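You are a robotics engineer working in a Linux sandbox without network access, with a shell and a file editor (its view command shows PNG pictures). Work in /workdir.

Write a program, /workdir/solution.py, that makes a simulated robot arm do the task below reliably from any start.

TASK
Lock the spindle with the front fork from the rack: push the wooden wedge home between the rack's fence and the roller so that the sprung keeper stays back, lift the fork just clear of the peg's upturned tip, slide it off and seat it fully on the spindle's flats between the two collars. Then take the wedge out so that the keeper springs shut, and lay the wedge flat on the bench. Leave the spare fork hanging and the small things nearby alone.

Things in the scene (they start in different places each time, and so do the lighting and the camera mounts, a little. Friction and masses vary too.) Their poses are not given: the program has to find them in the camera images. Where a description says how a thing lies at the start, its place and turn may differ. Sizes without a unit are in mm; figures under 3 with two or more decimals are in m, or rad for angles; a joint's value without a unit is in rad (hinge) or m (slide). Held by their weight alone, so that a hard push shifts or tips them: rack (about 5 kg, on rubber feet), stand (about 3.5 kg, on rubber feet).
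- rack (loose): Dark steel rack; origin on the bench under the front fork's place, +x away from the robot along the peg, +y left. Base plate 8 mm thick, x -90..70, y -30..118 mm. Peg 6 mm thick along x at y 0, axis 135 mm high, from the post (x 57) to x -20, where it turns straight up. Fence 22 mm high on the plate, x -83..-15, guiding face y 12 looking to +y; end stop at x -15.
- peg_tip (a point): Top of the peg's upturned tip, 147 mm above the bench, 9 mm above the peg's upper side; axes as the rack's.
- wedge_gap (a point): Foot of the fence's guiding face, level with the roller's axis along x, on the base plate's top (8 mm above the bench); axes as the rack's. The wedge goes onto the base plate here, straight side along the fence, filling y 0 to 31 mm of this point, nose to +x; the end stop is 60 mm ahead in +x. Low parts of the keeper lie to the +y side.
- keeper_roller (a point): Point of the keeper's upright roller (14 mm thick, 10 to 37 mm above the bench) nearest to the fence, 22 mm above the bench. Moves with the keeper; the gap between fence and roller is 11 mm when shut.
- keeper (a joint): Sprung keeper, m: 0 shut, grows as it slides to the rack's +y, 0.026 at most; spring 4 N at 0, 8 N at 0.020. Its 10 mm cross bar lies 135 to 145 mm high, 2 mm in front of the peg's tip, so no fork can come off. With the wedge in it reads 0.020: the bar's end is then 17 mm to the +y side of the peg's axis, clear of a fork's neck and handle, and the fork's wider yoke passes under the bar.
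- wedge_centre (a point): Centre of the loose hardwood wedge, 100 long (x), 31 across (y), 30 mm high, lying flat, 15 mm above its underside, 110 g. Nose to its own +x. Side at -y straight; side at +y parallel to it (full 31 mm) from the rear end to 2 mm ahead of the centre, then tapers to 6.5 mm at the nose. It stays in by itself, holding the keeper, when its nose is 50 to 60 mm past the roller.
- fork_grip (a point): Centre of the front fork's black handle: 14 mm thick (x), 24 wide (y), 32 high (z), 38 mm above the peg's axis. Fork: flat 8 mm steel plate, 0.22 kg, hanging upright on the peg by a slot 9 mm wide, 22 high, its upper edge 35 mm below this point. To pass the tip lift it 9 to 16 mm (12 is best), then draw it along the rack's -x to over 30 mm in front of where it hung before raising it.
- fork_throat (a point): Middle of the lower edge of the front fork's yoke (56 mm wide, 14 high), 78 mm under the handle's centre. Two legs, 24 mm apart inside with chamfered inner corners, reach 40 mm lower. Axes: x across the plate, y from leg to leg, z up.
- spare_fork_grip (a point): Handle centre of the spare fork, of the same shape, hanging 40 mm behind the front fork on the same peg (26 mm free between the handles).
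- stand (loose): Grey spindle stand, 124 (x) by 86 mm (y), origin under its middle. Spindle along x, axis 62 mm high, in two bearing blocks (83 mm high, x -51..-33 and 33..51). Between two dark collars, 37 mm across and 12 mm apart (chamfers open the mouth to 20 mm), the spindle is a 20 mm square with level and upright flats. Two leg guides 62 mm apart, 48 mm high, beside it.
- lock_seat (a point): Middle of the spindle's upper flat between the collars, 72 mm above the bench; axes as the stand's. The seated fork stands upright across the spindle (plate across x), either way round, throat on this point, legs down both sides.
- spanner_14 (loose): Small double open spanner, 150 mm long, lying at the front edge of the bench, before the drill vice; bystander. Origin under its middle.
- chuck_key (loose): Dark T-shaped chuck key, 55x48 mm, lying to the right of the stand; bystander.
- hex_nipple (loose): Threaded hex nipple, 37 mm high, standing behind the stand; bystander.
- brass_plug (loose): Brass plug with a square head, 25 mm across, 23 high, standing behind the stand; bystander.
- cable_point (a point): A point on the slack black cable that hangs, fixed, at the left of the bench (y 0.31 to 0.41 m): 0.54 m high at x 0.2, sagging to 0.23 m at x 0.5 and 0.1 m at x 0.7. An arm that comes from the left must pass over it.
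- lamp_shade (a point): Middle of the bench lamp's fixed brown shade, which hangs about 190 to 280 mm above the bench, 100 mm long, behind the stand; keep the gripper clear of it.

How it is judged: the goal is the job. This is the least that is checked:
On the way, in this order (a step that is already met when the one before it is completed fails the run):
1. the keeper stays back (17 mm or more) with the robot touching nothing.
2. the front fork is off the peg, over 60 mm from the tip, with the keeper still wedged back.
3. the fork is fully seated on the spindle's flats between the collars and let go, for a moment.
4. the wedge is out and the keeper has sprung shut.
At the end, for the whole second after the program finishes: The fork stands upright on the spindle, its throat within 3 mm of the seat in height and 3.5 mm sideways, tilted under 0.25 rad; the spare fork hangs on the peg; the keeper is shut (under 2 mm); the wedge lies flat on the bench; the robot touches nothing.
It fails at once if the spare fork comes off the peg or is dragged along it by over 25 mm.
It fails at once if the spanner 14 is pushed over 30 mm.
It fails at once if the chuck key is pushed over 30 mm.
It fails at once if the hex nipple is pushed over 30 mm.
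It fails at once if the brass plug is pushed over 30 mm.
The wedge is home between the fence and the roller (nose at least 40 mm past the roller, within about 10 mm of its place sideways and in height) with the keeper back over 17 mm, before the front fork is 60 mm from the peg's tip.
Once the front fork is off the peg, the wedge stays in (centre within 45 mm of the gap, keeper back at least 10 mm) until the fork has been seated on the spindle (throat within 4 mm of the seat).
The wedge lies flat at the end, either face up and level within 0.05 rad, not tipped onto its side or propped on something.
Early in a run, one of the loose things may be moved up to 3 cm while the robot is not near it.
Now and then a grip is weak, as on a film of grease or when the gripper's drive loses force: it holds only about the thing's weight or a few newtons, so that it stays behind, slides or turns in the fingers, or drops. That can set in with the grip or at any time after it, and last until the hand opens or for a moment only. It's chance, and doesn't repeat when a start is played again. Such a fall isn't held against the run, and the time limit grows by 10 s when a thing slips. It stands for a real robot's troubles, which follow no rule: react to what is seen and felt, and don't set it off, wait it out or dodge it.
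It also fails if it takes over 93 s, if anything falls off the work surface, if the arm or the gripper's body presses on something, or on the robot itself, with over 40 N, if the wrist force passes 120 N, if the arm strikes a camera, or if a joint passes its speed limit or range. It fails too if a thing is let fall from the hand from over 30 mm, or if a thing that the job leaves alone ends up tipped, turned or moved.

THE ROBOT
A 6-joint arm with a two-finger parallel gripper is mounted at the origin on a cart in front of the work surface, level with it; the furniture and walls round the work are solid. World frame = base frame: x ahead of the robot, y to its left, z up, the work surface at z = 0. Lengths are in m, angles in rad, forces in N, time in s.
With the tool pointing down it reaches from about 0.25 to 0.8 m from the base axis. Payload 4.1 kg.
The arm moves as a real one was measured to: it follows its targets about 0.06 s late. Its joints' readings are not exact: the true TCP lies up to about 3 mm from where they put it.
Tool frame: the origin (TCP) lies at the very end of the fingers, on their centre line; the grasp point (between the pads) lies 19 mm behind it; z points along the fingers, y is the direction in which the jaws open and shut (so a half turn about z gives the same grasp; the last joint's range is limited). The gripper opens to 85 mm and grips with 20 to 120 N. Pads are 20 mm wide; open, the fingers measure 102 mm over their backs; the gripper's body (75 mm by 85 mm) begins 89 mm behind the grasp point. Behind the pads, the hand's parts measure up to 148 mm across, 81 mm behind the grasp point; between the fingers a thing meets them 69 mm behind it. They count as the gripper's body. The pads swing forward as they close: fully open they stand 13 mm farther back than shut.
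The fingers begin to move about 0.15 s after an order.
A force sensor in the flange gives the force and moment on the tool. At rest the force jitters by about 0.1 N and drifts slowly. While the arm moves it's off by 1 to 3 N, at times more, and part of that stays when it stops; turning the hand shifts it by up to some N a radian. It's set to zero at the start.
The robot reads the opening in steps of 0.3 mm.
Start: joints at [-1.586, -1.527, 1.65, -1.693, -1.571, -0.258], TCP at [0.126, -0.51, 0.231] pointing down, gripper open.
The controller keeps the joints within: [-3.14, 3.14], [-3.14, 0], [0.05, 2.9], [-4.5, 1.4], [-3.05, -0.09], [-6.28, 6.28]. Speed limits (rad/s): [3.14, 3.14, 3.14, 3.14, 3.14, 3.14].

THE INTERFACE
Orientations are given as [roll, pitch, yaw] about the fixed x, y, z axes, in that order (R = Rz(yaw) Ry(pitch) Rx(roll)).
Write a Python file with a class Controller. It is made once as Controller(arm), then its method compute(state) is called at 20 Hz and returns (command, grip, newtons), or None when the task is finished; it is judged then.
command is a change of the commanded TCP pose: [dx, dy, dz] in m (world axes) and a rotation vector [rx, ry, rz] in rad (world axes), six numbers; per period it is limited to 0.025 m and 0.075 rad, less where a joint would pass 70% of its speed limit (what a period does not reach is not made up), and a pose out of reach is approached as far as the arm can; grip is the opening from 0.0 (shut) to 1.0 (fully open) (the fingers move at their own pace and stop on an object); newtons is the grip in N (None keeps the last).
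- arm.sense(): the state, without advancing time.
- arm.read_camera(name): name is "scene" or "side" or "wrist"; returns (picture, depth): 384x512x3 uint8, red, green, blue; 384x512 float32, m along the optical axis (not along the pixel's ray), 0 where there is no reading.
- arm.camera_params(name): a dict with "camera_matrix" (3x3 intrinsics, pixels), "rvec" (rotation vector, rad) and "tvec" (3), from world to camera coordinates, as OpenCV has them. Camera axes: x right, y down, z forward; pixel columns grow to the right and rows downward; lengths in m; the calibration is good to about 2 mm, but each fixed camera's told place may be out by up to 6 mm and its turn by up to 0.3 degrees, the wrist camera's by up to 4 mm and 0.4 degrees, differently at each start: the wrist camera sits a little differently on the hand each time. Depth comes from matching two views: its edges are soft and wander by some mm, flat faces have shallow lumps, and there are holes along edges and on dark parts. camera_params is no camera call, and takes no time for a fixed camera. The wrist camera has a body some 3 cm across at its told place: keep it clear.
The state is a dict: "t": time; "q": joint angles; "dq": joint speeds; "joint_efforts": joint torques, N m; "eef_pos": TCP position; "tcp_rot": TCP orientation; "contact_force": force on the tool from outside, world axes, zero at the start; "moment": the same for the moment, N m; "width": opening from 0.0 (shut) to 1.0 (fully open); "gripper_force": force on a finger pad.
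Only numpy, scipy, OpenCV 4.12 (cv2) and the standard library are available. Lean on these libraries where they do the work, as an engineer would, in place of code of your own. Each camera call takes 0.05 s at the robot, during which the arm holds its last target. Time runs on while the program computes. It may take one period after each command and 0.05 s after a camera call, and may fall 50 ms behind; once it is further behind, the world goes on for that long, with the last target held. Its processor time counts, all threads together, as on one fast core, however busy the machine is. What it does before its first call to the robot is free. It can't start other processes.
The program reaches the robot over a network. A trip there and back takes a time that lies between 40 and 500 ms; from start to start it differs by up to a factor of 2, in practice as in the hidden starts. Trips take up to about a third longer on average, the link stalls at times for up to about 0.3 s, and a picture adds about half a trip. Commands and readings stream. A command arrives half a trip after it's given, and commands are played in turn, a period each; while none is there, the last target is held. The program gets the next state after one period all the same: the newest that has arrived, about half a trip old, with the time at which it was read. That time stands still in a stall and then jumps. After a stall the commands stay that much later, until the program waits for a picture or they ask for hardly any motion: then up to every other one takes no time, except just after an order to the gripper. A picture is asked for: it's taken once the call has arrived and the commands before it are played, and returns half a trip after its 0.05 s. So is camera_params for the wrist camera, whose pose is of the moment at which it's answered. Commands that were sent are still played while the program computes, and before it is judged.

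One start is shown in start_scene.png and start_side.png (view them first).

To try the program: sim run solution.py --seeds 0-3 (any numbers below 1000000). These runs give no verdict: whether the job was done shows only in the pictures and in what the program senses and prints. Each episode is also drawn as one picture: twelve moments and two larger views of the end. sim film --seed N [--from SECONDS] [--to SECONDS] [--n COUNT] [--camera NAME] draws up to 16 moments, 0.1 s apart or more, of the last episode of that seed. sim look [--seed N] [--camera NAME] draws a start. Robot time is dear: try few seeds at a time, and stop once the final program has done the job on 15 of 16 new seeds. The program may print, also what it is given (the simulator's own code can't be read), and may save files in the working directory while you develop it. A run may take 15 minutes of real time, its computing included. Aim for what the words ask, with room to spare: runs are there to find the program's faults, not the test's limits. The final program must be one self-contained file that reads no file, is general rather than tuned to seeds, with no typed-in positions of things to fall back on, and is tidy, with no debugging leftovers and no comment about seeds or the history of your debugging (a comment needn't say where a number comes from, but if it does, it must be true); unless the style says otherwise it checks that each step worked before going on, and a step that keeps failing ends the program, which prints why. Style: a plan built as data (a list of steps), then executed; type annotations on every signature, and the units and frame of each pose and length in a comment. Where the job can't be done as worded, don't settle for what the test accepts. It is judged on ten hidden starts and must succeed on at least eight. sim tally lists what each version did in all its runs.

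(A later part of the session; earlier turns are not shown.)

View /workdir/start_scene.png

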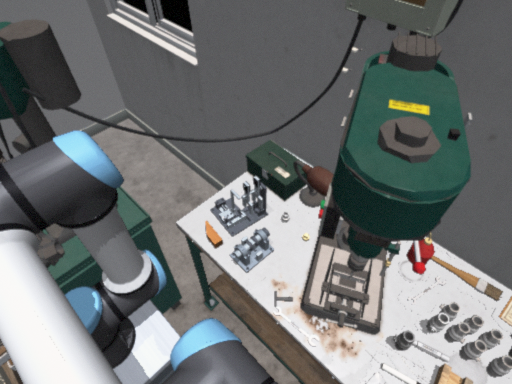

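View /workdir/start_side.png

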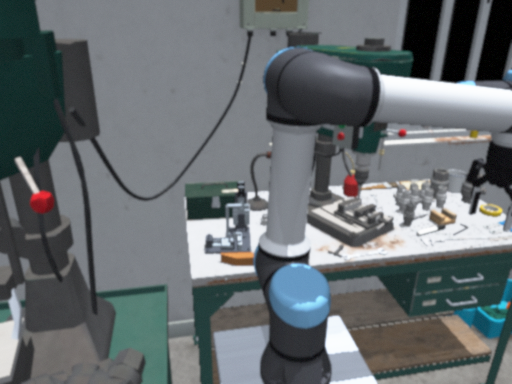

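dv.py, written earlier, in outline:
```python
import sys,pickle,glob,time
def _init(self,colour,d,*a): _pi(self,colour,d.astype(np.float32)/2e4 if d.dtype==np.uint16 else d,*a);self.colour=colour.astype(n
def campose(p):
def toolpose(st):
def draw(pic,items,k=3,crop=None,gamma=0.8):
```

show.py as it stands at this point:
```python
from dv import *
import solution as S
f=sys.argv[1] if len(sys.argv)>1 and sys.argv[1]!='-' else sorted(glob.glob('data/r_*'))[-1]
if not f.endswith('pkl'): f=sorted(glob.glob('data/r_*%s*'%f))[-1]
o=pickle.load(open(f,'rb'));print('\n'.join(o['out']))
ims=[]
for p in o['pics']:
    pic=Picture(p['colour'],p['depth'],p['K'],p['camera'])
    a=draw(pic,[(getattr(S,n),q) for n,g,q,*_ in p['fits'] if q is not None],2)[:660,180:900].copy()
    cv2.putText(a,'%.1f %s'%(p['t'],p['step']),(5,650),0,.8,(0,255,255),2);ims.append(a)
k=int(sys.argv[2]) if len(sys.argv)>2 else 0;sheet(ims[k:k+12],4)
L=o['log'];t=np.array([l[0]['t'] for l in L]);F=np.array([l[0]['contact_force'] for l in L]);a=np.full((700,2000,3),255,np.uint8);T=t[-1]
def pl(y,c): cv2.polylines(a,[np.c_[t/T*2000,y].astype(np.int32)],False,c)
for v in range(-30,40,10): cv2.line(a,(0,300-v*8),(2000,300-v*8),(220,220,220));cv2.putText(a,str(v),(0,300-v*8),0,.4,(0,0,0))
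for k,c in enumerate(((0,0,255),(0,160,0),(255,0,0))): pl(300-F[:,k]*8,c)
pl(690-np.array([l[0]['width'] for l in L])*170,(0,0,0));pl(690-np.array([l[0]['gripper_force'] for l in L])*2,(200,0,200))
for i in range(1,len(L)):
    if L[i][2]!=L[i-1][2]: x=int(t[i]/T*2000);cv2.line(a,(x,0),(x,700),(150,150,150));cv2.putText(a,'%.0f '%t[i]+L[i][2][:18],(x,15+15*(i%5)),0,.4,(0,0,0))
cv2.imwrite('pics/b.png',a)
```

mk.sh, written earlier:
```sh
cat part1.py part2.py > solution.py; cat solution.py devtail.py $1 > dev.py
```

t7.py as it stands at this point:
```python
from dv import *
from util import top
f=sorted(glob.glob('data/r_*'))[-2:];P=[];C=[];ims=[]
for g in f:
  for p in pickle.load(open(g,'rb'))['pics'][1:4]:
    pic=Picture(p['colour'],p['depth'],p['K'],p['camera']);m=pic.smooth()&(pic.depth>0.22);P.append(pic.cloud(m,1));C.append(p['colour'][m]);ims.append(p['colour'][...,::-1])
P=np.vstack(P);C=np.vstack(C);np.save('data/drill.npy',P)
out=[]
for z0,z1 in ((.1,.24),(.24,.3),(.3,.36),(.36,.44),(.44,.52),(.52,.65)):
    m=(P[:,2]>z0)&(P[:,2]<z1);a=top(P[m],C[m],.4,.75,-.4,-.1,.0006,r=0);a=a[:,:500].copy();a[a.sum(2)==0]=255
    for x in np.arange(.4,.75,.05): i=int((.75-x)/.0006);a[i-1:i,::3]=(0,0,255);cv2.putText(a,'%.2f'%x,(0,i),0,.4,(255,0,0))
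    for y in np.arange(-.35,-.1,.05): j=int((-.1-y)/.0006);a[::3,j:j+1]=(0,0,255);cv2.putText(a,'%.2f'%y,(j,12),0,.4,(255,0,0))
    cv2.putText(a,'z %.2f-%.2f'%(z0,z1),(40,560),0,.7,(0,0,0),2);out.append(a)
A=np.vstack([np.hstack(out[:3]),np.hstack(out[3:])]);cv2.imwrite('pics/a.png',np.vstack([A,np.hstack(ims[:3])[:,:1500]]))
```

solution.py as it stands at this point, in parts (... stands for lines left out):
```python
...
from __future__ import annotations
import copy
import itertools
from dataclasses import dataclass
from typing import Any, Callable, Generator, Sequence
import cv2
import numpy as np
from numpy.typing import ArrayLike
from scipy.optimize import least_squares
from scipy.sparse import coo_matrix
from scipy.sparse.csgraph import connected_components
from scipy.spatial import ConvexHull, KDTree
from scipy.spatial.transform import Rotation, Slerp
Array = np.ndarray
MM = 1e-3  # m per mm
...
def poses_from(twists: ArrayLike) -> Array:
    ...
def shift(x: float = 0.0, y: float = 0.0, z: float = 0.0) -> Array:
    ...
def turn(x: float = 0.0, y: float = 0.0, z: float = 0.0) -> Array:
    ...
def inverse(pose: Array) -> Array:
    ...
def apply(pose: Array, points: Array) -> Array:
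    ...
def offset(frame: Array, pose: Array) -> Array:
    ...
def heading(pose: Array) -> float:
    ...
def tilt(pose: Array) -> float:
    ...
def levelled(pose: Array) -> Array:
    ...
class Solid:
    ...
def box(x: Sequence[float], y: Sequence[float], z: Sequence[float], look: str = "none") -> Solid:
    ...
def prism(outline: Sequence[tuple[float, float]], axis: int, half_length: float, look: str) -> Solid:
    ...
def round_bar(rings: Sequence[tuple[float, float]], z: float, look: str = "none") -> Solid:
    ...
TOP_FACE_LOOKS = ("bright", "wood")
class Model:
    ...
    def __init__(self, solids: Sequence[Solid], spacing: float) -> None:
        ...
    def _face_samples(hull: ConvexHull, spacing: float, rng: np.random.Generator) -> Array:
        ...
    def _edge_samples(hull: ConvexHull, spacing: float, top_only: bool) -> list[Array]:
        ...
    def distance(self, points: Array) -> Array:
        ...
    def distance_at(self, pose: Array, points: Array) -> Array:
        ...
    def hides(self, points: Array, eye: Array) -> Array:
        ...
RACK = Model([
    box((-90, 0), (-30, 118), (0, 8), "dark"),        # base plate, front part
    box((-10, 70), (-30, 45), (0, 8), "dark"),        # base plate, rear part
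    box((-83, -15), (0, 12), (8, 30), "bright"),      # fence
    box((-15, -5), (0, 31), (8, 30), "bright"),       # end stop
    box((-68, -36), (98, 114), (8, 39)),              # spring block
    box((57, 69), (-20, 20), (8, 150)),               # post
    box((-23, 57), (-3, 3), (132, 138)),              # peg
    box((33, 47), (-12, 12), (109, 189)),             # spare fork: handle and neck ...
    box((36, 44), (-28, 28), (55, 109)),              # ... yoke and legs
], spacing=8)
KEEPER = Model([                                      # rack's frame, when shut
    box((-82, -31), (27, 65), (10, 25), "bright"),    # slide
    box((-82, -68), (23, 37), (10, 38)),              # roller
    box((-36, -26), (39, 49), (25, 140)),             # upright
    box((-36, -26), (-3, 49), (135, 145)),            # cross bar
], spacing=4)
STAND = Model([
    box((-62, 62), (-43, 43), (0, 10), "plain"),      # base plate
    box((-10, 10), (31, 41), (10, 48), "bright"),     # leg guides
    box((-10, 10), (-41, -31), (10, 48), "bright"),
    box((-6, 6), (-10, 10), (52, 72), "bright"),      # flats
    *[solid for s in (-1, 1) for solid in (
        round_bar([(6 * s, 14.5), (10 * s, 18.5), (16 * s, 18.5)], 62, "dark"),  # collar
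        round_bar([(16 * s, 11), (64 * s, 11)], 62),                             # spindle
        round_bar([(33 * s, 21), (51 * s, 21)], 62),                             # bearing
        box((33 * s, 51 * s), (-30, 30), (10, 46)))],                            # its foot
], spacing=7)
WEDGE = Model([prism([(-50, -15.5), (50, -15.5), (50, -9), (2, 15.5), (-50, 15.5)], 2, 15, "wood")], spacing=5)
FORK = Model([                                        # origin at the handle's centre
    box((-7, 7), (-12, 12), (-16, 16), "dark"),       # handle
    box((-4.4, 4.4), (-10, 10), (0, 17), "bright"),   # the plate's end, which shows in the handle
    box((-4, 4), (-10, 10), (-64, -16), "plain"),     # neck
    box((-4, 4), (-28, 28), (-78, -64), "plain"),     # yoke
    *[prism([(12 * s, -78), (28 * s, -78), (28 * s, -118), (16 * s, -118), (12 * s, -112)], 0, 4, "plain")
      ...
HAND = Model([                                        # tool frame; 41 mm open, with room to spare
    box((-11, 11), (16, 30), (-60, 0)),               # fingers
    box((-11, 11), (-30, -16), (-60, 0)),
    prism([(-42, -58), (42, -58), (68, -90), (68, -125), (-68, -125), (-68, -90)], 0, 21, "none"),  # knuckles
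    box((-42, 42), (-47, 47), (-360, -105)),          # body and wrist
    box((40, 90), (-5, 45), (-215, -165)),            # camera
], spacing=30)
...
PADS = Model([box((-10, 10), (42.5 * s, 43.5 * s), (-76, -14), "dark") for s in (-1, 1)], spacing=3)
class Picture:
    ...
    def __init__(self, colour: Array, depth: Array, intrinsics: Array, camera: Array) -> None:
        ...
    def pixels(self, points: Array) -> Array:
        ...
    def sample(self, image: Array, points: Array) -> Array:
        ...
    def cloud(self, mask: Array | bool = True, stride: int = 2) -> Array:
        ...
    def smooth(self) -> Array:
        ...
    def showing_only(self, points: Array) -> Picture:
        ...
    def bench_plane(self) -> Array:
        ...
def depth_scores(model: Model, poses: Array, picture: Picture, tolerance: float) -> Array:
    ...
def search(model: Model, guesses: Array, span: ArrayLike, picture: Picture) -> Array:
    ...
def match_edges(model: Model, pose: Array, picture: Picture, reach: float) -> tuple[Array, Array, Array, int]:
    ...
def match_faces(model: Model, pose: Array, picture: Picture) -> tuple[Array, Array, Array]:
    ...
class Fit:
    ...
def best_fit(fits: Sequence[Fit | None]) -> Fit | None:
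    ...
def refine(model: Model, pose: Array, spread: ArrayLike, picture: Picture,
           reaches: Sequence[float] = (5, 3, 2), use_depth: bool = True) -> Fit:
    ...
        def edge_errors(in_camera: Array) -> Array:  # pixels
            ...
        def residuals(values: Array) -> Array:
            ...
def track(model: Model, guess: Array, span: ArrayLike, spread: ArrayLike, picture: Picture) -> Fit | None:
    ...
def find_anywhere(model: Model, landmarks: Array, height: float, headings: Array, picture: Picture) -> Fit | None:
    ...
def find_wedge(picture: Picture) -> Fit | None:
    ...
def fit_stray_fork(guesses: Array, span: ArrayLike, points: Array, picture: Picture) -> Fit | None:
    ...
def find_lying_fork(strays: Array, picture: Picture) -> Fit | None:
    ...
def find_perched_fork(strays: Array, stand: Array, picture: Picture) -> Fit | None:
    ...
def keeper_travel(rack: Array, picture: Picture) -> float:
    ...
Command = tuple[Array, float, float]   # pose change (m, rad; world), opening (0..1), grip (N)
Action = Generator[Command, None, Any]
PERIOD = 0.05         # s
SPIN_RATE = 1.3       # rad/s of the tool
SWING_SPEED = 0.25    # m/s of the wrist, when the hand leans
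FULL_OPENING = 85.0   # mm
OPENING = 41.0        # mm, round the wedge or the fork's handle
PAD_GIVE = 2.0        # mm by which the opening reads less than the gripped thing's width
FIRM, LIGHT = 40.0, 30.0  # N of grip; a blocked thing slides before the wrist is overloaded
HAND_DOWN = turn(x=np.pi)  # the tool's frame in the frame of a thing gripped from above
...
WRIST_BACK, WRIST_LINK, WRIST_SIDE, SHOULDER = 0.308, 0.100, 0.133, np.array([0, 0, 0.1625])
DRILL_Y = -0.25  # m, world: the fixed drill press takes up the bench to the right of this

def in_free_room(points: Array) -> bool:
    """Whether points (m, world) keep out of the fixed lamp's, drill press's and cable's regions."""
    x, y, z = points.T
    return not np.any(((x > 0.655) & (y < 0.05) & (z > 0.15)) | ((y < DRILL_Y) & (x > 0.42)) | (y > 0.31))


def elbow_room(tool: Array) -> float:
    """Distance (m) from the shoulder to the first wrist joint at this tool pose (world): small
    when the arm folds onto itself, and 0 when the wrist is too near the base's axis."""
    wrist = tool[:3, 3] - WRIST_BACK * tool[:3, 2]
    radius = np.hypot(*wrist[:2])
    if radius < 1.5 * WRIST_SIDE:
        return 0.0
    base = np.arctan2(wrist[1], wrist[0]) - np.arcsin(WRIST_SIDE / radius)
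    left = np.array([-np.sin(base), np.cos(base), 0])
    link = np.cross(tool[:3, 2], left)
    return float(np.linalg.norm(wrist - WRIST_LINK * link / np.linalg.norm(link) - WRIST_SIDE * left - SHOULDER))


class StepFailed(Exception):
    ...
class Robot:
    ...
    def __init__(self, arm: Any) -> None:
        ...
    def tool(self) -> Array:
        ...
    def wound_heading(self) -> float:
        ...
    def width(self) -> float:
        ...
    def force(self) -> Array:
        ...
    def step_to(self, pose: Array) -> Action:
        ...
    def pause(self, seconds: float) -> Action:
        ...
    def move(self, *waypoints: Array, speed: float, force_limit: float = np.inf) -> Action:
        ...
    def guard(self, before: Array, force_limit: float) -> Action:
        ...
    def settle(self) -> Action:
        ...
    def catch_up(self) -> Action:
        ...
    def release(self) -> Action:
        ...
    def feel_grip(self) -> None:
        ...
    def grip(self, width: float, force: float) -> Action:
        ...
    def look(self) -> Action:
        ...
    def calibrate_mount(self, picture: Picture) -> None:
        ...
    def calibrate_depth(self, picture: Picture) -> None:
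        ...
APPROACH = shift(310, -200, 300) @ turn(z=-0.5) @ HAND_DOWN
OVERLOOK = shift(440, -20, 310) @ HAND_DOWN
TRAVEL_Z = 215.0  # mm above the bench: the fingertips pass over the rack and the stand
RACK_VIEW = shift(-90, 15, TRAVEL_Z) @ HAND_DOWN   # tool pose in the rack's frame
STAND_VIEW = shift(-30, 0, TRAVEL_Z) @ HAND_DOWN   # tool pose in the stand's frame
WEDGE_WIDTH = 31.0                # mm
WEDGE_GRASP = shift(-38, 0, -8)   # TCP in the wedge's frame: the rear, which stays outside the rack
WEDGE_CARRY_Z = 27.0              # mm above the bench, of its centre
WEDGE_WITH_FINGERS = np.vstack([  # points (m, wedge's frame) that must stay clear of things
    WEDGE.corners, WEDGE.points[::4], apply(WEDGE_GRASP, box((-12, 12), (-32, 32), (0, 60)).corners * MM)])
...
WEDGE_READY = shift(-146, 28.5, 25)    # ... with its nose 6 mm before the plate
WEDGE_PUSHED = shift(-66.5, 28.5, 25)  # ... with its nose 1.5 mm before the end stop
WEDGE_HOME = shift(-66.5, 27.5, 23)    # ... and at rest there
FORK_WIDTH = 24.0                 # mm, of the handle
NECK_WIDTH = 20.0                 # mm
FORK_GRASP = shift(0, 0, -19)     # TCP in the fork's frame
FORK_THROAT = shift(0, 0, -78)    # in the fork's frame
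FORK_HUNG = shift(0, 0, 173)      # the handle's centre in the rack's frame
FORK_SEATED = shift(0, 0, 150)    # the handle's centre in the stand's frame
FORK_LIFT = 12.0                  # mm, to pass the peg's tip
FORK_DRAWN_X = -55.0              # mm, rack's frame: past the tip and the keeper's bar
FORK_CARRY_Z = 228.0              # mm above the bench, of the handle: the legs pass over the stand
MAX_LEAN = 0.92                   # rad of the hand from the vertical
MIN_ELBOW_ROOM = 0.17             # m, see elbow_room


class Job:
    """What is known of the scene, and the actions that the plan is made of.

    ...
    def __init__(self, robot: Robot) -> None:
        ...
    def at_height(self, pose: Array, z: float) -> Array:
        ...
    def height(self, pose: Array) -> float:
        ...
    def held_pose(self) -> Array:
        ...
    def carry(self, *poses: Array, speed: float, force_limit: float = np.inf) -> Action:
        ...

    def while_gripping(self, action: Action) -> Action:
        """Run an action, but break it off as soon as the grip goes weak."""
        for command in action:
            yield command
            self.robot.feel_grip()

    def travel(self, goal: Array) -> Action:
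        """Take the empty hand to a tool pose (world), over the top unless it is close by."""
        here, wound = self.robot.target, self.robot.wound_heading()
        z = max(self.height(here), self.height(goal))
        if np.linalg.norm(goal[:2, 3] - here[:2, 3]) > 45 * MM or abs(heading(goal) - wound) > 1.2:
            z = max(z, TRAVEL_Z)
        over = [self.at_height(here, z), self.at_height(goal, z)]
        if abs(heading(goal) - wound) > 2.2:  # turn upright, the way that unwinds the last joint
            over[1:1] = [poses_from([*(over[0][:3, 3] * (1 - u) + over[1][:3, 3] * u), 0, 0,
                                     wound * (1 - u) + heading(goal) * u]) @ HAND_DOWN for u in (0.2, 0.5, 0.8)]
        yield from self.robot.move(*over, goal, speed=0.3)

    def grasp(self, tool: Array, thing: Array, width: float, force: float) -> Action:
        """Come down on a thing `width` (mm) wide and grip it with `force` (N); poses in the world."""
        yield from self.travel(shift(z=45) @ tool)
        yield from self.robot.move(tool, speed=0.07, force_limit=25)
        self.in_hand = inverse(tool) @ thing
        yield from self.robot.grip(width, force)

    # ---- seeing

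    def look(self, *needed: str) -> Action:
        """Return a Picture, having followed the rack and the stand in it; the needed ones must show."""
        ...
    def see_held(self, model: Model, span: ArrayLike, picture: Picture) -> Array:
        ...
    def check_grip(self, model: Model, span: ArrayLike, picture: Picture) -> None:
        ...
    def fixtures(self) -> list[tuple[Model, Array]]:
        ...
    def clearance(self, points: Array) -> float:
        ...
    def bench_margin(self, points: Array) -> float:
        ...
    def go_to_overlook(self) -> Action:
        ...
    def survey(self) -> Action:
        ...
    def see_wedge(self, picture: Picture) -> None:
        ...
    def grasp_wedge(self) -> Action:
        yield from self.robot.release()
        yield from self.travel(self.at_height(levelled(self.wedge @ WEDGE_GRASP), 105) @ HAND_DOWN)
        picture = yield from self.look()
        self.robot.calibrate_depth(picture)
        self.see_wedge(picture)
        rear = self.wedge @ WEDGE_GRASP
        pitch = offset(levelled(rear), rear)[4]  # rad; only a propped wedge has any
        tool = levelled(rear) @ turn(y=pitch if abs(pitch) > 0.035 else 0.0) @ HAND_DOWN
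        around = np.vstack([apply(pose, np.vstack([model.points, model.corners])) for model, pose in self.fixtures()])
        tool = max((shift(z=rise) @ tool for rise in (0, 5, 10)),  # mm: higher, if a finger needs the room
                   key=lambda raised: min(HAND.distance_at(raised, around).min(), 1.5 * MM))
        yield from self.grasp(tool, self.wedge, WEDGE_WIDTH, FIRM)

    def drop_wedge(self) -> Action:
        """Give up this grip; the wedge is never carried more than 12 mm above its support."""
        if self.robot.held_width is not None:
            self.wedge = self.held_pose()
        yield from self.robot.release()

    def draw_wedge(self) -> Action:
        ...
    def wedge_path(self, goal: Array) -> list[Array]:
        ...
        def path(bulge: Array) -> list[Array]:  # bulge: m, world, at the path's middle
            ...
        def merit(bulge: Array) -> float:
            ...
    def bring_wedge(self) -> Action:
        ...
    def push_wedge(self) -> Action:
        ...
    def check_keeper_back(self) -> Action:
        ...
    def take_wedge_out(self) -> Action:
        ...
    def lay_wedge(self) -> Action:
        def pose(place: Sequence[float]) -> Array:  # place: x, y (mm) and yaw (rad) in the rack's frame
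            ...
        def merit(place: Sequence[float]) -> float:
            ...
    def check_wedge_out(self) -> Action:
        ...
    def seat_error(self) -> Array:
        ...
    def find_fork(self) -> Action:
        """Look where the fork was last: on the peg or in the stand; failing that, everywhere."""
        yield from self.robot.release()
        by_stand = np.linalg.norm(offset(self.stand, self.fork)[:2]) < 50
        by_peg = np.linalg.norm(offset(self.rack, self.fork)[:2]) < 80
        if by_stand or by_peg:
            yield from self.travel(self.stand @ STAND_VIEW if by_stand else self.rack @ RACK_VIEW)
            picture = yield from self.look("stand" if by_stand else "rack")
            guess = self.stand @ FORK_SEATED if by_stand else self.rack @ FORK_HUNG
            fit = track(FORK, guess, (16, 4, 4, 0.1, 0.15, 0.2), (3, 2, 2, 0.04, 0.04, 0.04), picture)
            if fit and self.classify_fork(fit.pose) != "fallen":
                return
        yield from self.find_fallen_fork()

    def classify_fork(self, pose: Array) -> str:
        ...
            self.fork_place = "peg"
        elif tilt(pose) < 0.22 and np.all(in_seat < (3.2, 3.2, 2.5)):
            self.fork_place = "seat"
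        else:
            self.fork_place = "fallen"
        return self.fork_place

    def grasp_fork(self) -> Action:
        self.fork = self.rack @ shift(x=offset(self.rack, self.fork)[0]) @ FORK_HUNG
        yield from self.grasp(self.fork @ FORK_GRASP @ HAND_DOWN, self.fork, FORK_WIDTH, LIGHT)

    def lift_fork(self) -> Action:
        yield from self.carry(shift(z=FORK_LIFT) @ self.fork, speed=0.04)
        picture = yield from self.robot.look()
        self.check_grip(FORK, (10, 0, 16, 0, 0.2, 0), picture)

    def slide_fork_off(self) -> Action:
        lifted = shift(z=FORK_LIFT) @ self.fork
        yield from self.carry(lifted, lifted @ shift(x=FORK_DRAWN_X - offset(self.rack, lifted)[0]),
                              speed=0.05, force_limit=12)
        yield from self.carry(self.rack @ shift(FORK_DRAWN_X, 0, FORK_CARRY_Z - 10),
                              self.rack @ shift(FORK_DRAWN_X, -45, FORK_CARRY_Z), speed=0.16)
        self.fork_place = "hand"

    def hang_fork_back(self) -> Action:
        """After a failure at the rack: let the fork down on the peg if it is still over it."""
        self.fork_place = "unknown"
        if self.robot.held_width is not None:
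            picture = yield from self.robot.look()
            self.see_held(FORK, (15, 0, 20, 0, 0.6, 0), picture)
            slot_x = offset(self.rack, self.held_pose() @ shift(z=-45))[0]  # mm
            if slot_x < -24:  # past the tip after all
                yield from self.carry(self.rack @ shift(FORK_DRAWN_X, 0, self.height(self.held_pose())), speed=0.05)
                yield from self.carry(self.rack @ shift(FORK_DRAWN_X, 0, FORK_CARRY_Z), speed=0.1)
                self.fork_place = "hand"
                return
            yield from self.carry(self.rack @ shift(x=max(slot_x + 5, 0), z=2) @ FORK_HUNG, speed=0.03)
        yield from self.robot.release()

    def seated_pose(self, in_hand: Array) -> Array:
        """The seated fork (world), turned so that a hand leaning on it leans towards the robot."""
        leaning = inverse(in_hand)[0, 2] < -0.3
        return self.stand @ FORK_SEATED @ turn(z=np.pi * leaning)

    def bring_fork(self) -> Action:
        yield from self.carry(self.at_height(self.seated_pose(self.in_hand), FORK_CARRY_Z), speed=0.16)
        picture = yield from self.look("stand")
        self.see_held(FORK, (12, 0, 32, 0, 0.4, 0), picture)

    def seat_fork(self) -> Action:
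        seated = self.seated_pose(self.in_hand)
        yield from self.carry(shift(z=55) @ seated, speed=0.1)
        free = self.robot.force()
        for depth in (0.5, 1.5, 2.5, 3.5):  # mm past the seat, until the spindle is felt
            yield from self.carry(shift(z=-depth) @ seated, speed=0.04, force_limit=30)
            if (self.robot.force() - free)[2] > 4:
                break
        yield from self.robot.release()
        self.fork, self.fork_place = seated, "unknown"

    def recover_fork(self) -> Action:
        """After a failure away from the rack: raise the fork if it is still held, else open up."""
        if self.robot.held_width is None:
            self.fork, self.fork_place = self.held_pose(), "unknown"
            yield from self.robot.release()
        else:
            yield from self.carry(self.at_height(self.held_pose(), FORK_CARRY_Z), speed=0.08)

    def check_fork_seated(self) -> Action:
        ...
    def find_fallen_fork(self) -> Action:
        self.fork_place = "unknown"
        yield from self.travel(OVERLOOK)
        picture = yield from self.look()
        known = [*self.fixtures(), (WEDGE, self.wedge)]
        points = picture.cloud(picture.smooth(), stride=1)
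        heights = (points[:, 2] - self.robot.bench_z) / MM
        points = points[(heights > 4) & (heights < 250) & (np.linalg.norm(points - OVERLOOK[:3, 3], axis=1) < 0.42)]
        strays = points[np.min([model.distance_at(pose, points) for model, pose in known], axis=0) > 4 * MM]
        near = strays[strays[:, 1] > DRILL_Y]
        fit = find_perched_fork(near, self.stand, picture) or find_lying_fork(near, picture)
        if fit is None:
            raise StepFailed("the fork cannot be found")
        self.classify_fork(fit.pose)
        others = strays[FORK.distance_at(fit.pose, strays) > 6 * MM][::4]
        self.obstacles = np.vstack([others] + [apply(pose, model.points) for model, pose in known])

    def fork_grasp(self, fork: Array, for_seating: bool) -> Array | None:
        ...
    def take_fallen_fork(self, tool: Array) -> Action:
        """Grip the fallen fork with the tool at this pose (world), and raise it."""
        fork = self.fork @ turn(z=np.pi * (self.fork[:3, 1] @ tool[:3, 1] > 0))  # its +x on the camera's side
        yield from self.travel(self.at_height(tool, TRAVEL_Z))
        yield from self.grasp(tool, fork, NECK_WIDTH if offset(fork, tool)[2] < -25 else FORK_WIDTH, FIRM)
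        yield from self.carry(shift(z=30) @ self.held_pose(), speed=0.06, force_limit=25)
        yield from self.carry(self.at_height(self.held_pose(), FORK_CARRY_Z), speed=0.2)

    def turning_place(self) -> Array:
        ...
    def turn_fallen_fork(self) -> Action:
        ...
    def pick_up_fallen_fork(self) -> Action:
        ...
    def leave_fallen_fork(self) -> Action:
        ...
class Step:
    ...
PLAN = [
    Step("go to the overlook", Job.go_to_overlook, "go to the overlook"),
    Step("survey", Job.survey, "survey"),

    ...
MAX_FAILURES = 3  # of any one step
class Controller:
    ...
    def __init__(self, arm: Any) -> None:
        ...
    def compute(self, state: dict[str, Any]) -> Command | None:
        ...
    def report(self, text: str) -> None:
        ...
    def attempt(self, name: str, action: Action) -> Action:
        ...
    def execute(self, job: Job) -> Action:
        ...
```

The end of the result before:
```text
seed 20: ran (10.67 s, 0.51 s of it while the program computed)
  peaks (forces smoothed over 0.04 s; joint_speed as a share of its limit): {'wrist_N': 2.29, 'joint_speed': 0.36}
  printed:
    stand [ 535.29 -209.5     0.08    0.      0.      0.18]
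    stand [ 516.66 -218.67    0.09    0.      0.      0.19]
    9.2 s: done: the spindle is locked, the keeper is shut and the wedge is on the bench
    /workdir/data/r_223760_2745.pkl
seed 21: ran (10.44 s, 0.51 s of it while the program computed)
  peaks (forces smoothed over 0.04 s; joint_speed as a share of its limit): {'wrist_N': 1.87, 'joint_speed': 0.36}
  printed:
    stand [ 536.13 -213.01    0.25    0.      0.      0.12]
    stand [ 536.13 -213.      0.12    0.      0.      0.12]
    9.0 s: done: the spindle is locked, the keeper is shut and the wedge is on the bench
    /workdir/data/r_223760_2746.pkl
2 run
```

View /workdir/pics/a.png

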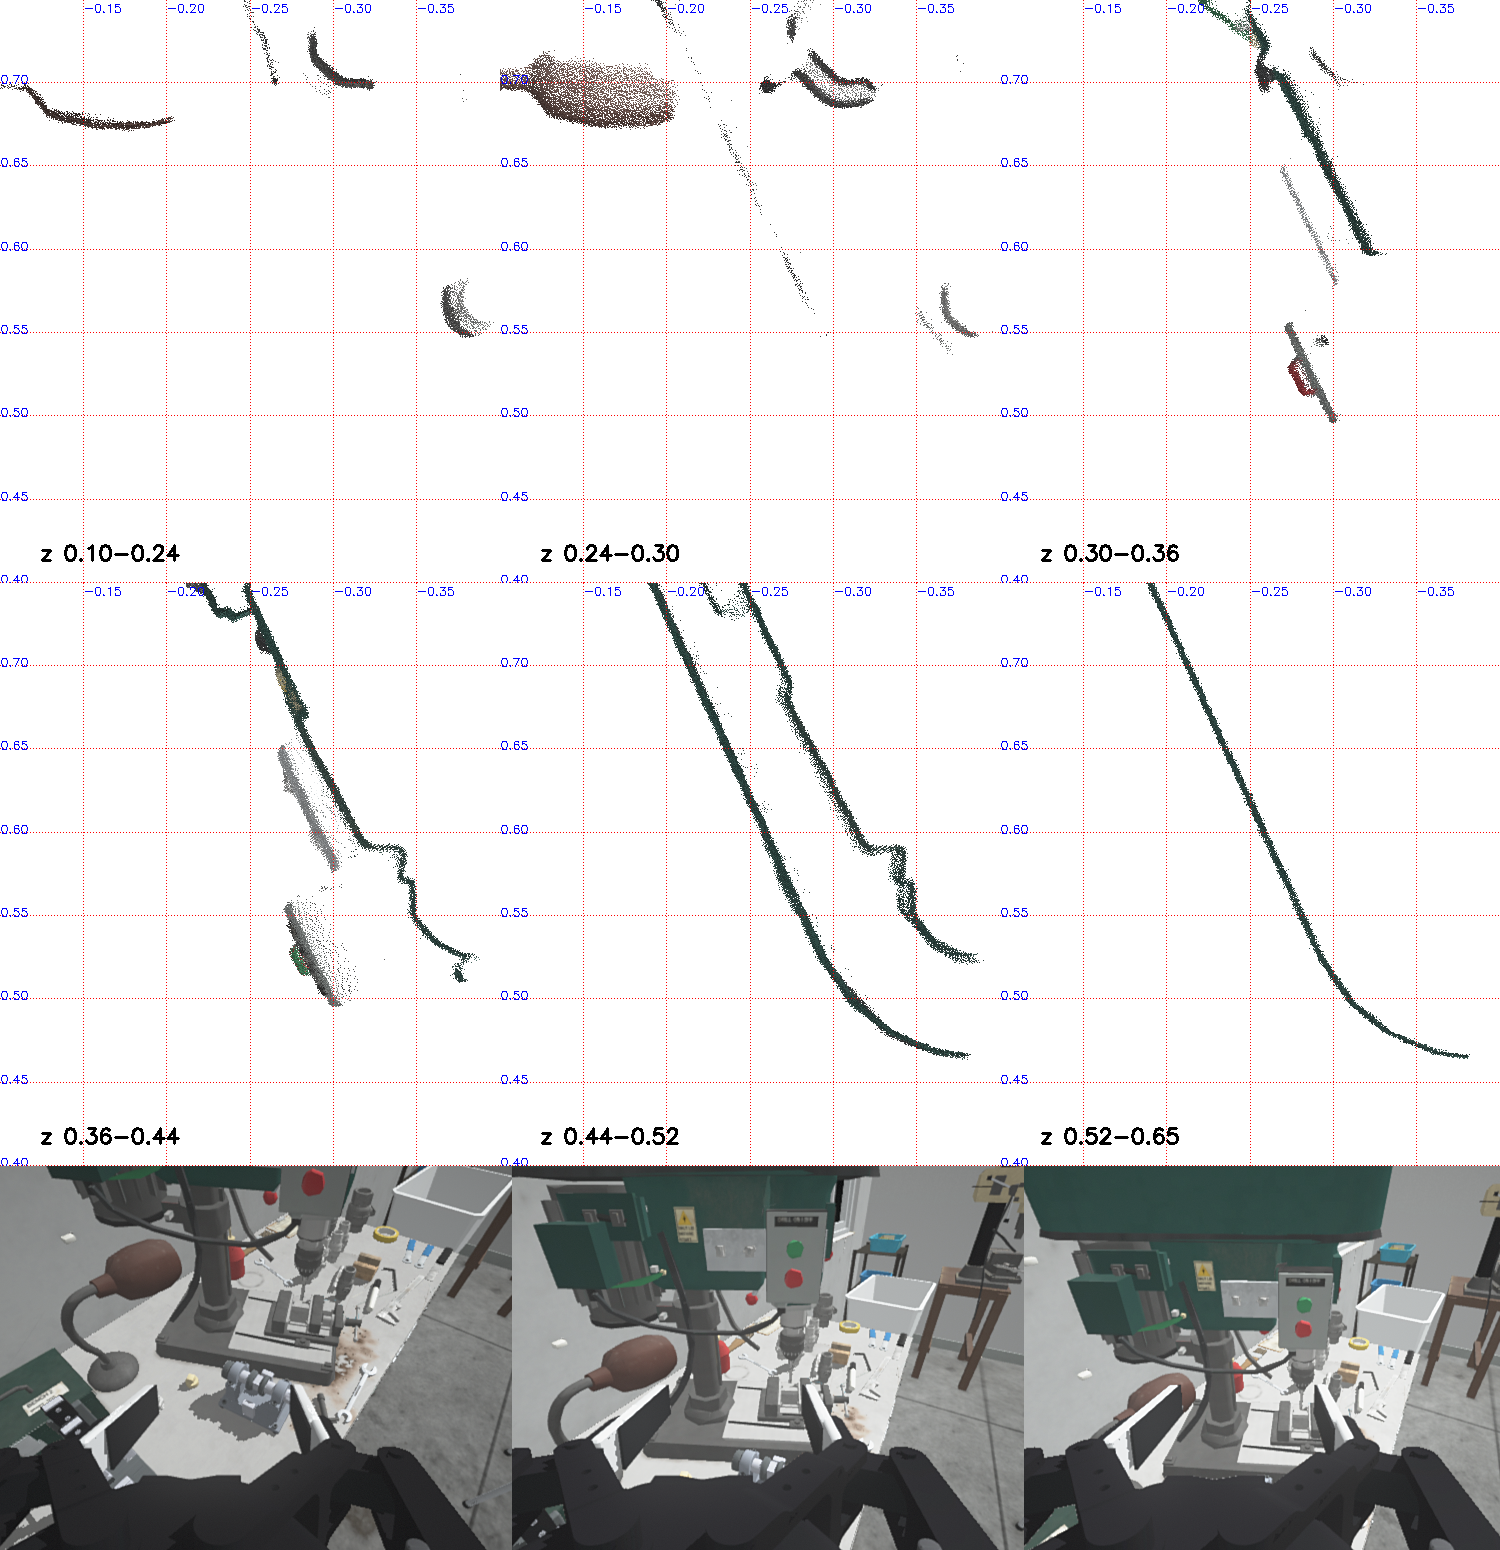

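```bash
cd /workdir; python3 - <<'E'
from dv import *
P=np.load('data/drill.npy');F=shift(555,-273)@turn(z=0.423);L=apply(inverse(F),P)*1000
m=(L[:,0]>-80)&(L[:,0]<130)&(L[:,1]>-25)&(L[:,1]<15)&(L[:,2]>120)
for z in range(240,520,20):
    q=L[m&(L[:,2]>z)&(L[:,2]<z+20)]
    if len(q): print(z,len(q),'out to %.0f'%np.percentile(q[:,1],99),'x',q[:,0].min().round(),q[:,0].max().round())
s=open('part2.py').read()
def rep(a,b):
    global s
    assert a in s,a
    s=s.replace(a,b)
a=s.index("DRILL_Y = ");b=s.index("def elbow_room")
s=s[:a]+'''
# The fixed drill press: a frame (world) on the upright plane that its switch box and belt cover
# reach to, +y pointing out of it.  The stand may be so near that the hand only fits under the box.
DRILL_FACE = shift(555, -273, 0) @ turn(z=0.423)
DRILL_GAP = 100.0    # mm from that plane: the TCP of an upright hand may rise and turn freely
UNDER_DRILL = 180.0  # mm above the bench: up to this height the TCP may be nearer


def drill_gap(points: Array) -> Array:
    """Distance (mm) of points (m, world) from the drill press's side."""
    return apply(inverse(DRILL_FACE), points)[..., 1] / MM


def clear_of_drill(pose: Array) -> Array:
    """The pose (world), moved level and away from the drill press to DRILL_GAP if it is nearer."""
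    return shift(*DRILL_FACE[:3, 1] * max(DRILL_GAP - drill_gap(pose[:3, 3]), 0)) @ pose


def in_free_room(points: Array) -> bool:
    """Whether points (m, world) keep out of the fixed lamp's, drill press's and cable's regions."""
    x, y, z = points.T
    lamp = (x > 0.655) & (y < 0.05) & (z > 0.15)
    drill = (drill_gap(points) < 12) & (x > 0.42) & (z > 0.28)
    return not np.any(lamp | drill | (y > 0.31))


'''+s[b:]
rep("strays[strays[:, 1] > DRILL_Y]","strays[drill_gap(strays) > 10]")
a=s.index("    def travel(self");b=s.index("    def grasp(self")
s=s[:a]+'''    def travel(self, goal: Array) -> Action:
        """Take the empty hand to a tool pose (world), over the top unless it is close by."""
        start, wound = self.robot.target, self.robot.wound_heading()
        swing = heading(goal) - wound
        z = max(self.height(start), self.height(goal))
        if np.linalg.norm(goal[:2, 3] - start[:2, 3]) > 45 * MM or abs(swing) > 1.2:
            z = max(z, TRAVEL_Z)
        leave, arrive = ([self.at_height(end, UNDER_DRILL), self.at_height(clear_of_drill(end), UNDER_DRILL)]
                         if drill_gap(end[:3, 3]) < DRILL_GAP - 1 else [] for end in (start, goal))
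        over = [self.at_height(clear_of_drill(end), z) for end in (start, goal)]
        if abs(swing) > 2.2:  # turn upright, the way that unwinds the last joint
            over[1:1] = [poses_from([*(over[0][:3, 3] * (1 - u) + over[1][:3, 3] * u), 0, 0, wound + swing * u])
                         @ HAND_DOWN for u in (0.2, 0.5, 0.8)]
        for pose in leave:
            yield from self.robot.move(pose, speed=0.2)
        yield from self.robot.move(*over, *arrive[::-1], goal, speed=0.15 if arrive else 0.3)

'''+s[b:]
rep("self.travel(self.stand @ STAND_VIEW if by_stand","self.travel(clear_of_drill(self.stand @ STAND_VIEW) if by_stand")
a=s.index("    def grasp_fork(");b=s.index("    def lift_fork")
s=s[:a]+'''    def camera_crowds_drill(self) -> bool:
        """Whether the camera would come near the drill press if it were on the stand's far side."""
        camera = self.stand @ HAND_DOWN @ self.robot.mount
        return bool(drill_gap(camera[:3, 3]) < 45)

    def at_rack(self, x: float, y: float, z: float) -> Array:
        """The upright fork (world) at x, y, z (mm, rack's frame), the same way round as when gripped."""
        return self.rack @ shift(x, y, z) @ turn(z=np.pi * (self.fork[:3, 0] @ self.rack[:3, 0] < 0))

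    def grasp_fork(self) -> Action:
        x = offset(self.rack, self.fork)[0]
        self.fork = self.rack @ shift(x=x) @ FORK_HUNG @ turn(z=np.pi * self.camera_crowds_drill())
        yield from self.grasp(self.fork @ FORK_GRASP @ HAND_DOWN, self.fork, FORK_WIDTH, LIGHT)

'''+s[b:]
rep('''lifted, lifted @ shift(x=FORK_DRAWN_X - offset(self.rack, lifted)[0]),
                              speed=0.05, force_limit=12)''','''lifted, self.at_rack(FORK_DRAWN_X, 0, offset(self.rack, lifted)[2]),
                              speed=0.05, force_limit=12)''')
rep('''self.rack @ shift(FORK_DRAWN_X, 0, FORK_CARRY_Z - 10),
                              self.rack @ shift(FORK_DRAWN_X, -45, FORK_CARRY_Z)''','''self.at_rack(FORK_DRAWN_X, 0, FORK_CARRY_Z - 10),
                              self.at_rack(FORK_DRAWN_X, -45, FORK_CARRY_Z)''')
rep("self.rack @ shift(FORK_DRAWN_X, 0, self.height(self.held_pose()))","self.at_rack(FORK_DRAWN_X, 0, self.height(self.held_pose()))")
rep("self.rack @ shift(FORK_DRAWN_X, 0, FORK_CARRY_Z), speed=0.1","self.at_rack(FORK_DRAWN_X, 0, FORK_CARRY_Z), speed=0.1")
rep("self.rack @ shift(x=max(slot_x + 5, 0), z=2) @ FORK_HUNG,","self.at_rack(max(slot_x + 5, 0), 0, 2) @ FORK_HUNG,")
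rep('''        """The seated fork (world), turned so that a hand leaning on it leans towards the robot."""
        leaning = inverse(in_hand)[0, 2] < -0.3
        return self.stand @ FORK_SEATED @ turn(z=np.pi * leaning)''','''        """The seated fork (world), given its pose in the tool's frame.  It is turned round to keep
        a leaning hand on the robot's side, or the camera away from the drill press."""
        leaning = inverse(in_hand)[0, 2] < -0.3
        return self.stand @ FORK_SEATED @ turn(z=np.pi * (leaning or self.camera_crowds_drill()))''')
rep('''        yield from self.carry(self.at_height(self.seated_pose(self.in_hand), FORK_CARRY_Z), speed=0.16)
''','''        hover = clear_of_drill(self.at_height(self.seated_pose(self.in_hand), FORK_CARRY_Z))
        yield from self.carry(hover, speed=0.16)
''')
rep('''        seated = self.seated_pose(self.in_hand)
        yield from self.carry(shift(z=55) @ seated, speed=0.1)''','''        seated = self.stand @ FORK_SEATED @ turn(z=np.pi * (self.held_pose()[:3, 0] @ self.stand[:3, 0] < 0))
        yield from self.carry(self.at_height(seated, FORK_ENTRY_Z), speed=0.1)''')
rep('''        else:
            yield from self.carry(self.at_height(self.held_pose(), FORK_CARRY_Z), speed=0.08)''','''        elif self.height(self.held_pose()) < FORK_ENTRY_Z:
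            yield from self.carry(self.at_height(self.held_pose(), FORK_ENTRY_Z), speed=0.08)''')
rep('''MAX_LEAN = ''','''FORK_ENTRY_Z = 206.0              # ... and just over its collars and bearings
MAX_LEAN = ''')
rep('''        yield from self.travel(self.at_height(tool, TRAVEL_Z))
        yield from self.grasp''','''        yield from self.travel(clear_of_drill(self.at_height(tool, TRAVEL_Z)))
        yield from self.grasp''')
rep('''        yield from self.carry(self.at_height(self.held_pose(), FORK_CARRY_Z), speed=0.2)''','''        raised = self.at_height(self.held_pose(), max(self.height(self.held_pose()), FORK_ENTRY_Z))
        yield from self.carry(raised, clear_of_drill(self.at_height(raised, FORK_CARRY_Z)), speed=0.2)''')
rep('''        yield from self.robot.release()
        yield from self.robot.move(self.at_height(self.robot.target, TRAVEL_Z), speed=0.2)''','''        yield from self.robot.release()
        yield from self.travel(OVERLOOK)''')
open('part2.py','w').write(s)
E
python3 show.py 2535 6 | grep -v "RACK\|STAND" | tail -12;  sh mk.sh; sim run dev.py --seeds 20-21 | grep -v drawn
```

View /workdir/pics/a.png

```text
240 2 out to -16 x 119.0 121.0
260 296 out to -10 x 6.0 128.0
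280 11 out to -15 x -15.0 11.0
300 139 out to -1 x -62.0 -13.0
320 3946 out to 2 x -65.0 0.0
340 4987 out to 10 x -65.0 4.0
360 4277 out to 10 x -66.0 4.0
380 3351 out to 10 x -66.0 4.0
400 3473 out to 4 x -67.0 3.0
420 2083 out to 4 x -66.0 4.0
460 7064 out to -2 x -80.0 130.0
480 6446 out to -2 x -80.0 130.0
500 7147 out to -4 x -80.0 130.0
  look t=26.5 dev [-0.   -0.02 -0.01] F [ 2.44  1.85 -0.5 ] w 41.1 scale 1.0059 z -0.8
26.5 turn the fallen fork
26.5 s: 'turn the fallen fork' failed: the hand cannot get at the fork
27.5 find the fork
  look t=28.5 dev [-0.  0. -0.] F [ 1.97  1.9  -0.05] w 41.1 scale 1.0059 z -0.8
28.5 turn the fallen fork
28.5 s: 'turn the fallen fork' failed: the hand cannot get at the fork
29.5 find the fork
  look t=30.4 dev [ 0.  0. -0.] F [ 2.06  1.3  -0.51] w 41.1 scale 1.0059 z -0.8
30.4 turn the fallen fork
30.4 s: 'turn the fallen fork' failed: the hand cannot get at the fork
30.4 s: giving up: 'turn the fallen fork' has failed 3 times
seed 20: ran (53.59 s, 2.91 s of it while the program computed)
  peaks (forces smoothed over 0.04 s; joint_speed as a share of its limit): {'wrist_N': 15.87, 'joint_speed': 0.47}
  printed:
    7.8 s: 'bring the wedge to the gap' failed: the grip has gone weak
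    12.0 s: 'bring the wedge to the gap' failed: the grip has gone weak
    51.9 s: done: the spindle is locked, the keeper is shut and the wedge is on the bench
    /workdir/data/r_223934_2825.pkl
seed 21: ran (45.07 s, 2.33 s of it while the program computed)
  peaks (forces smoothed over 0.04 s; joint_speed as a share of its limit): {'wrist_N': 14.66, 'joint_speed': 0.47}
  printed:
    43.3 s: done: the spindle is locked, the keeper is shut and the wedge is on the bench
    /workdir/data/r_223918_2826.pkl
2 run
```

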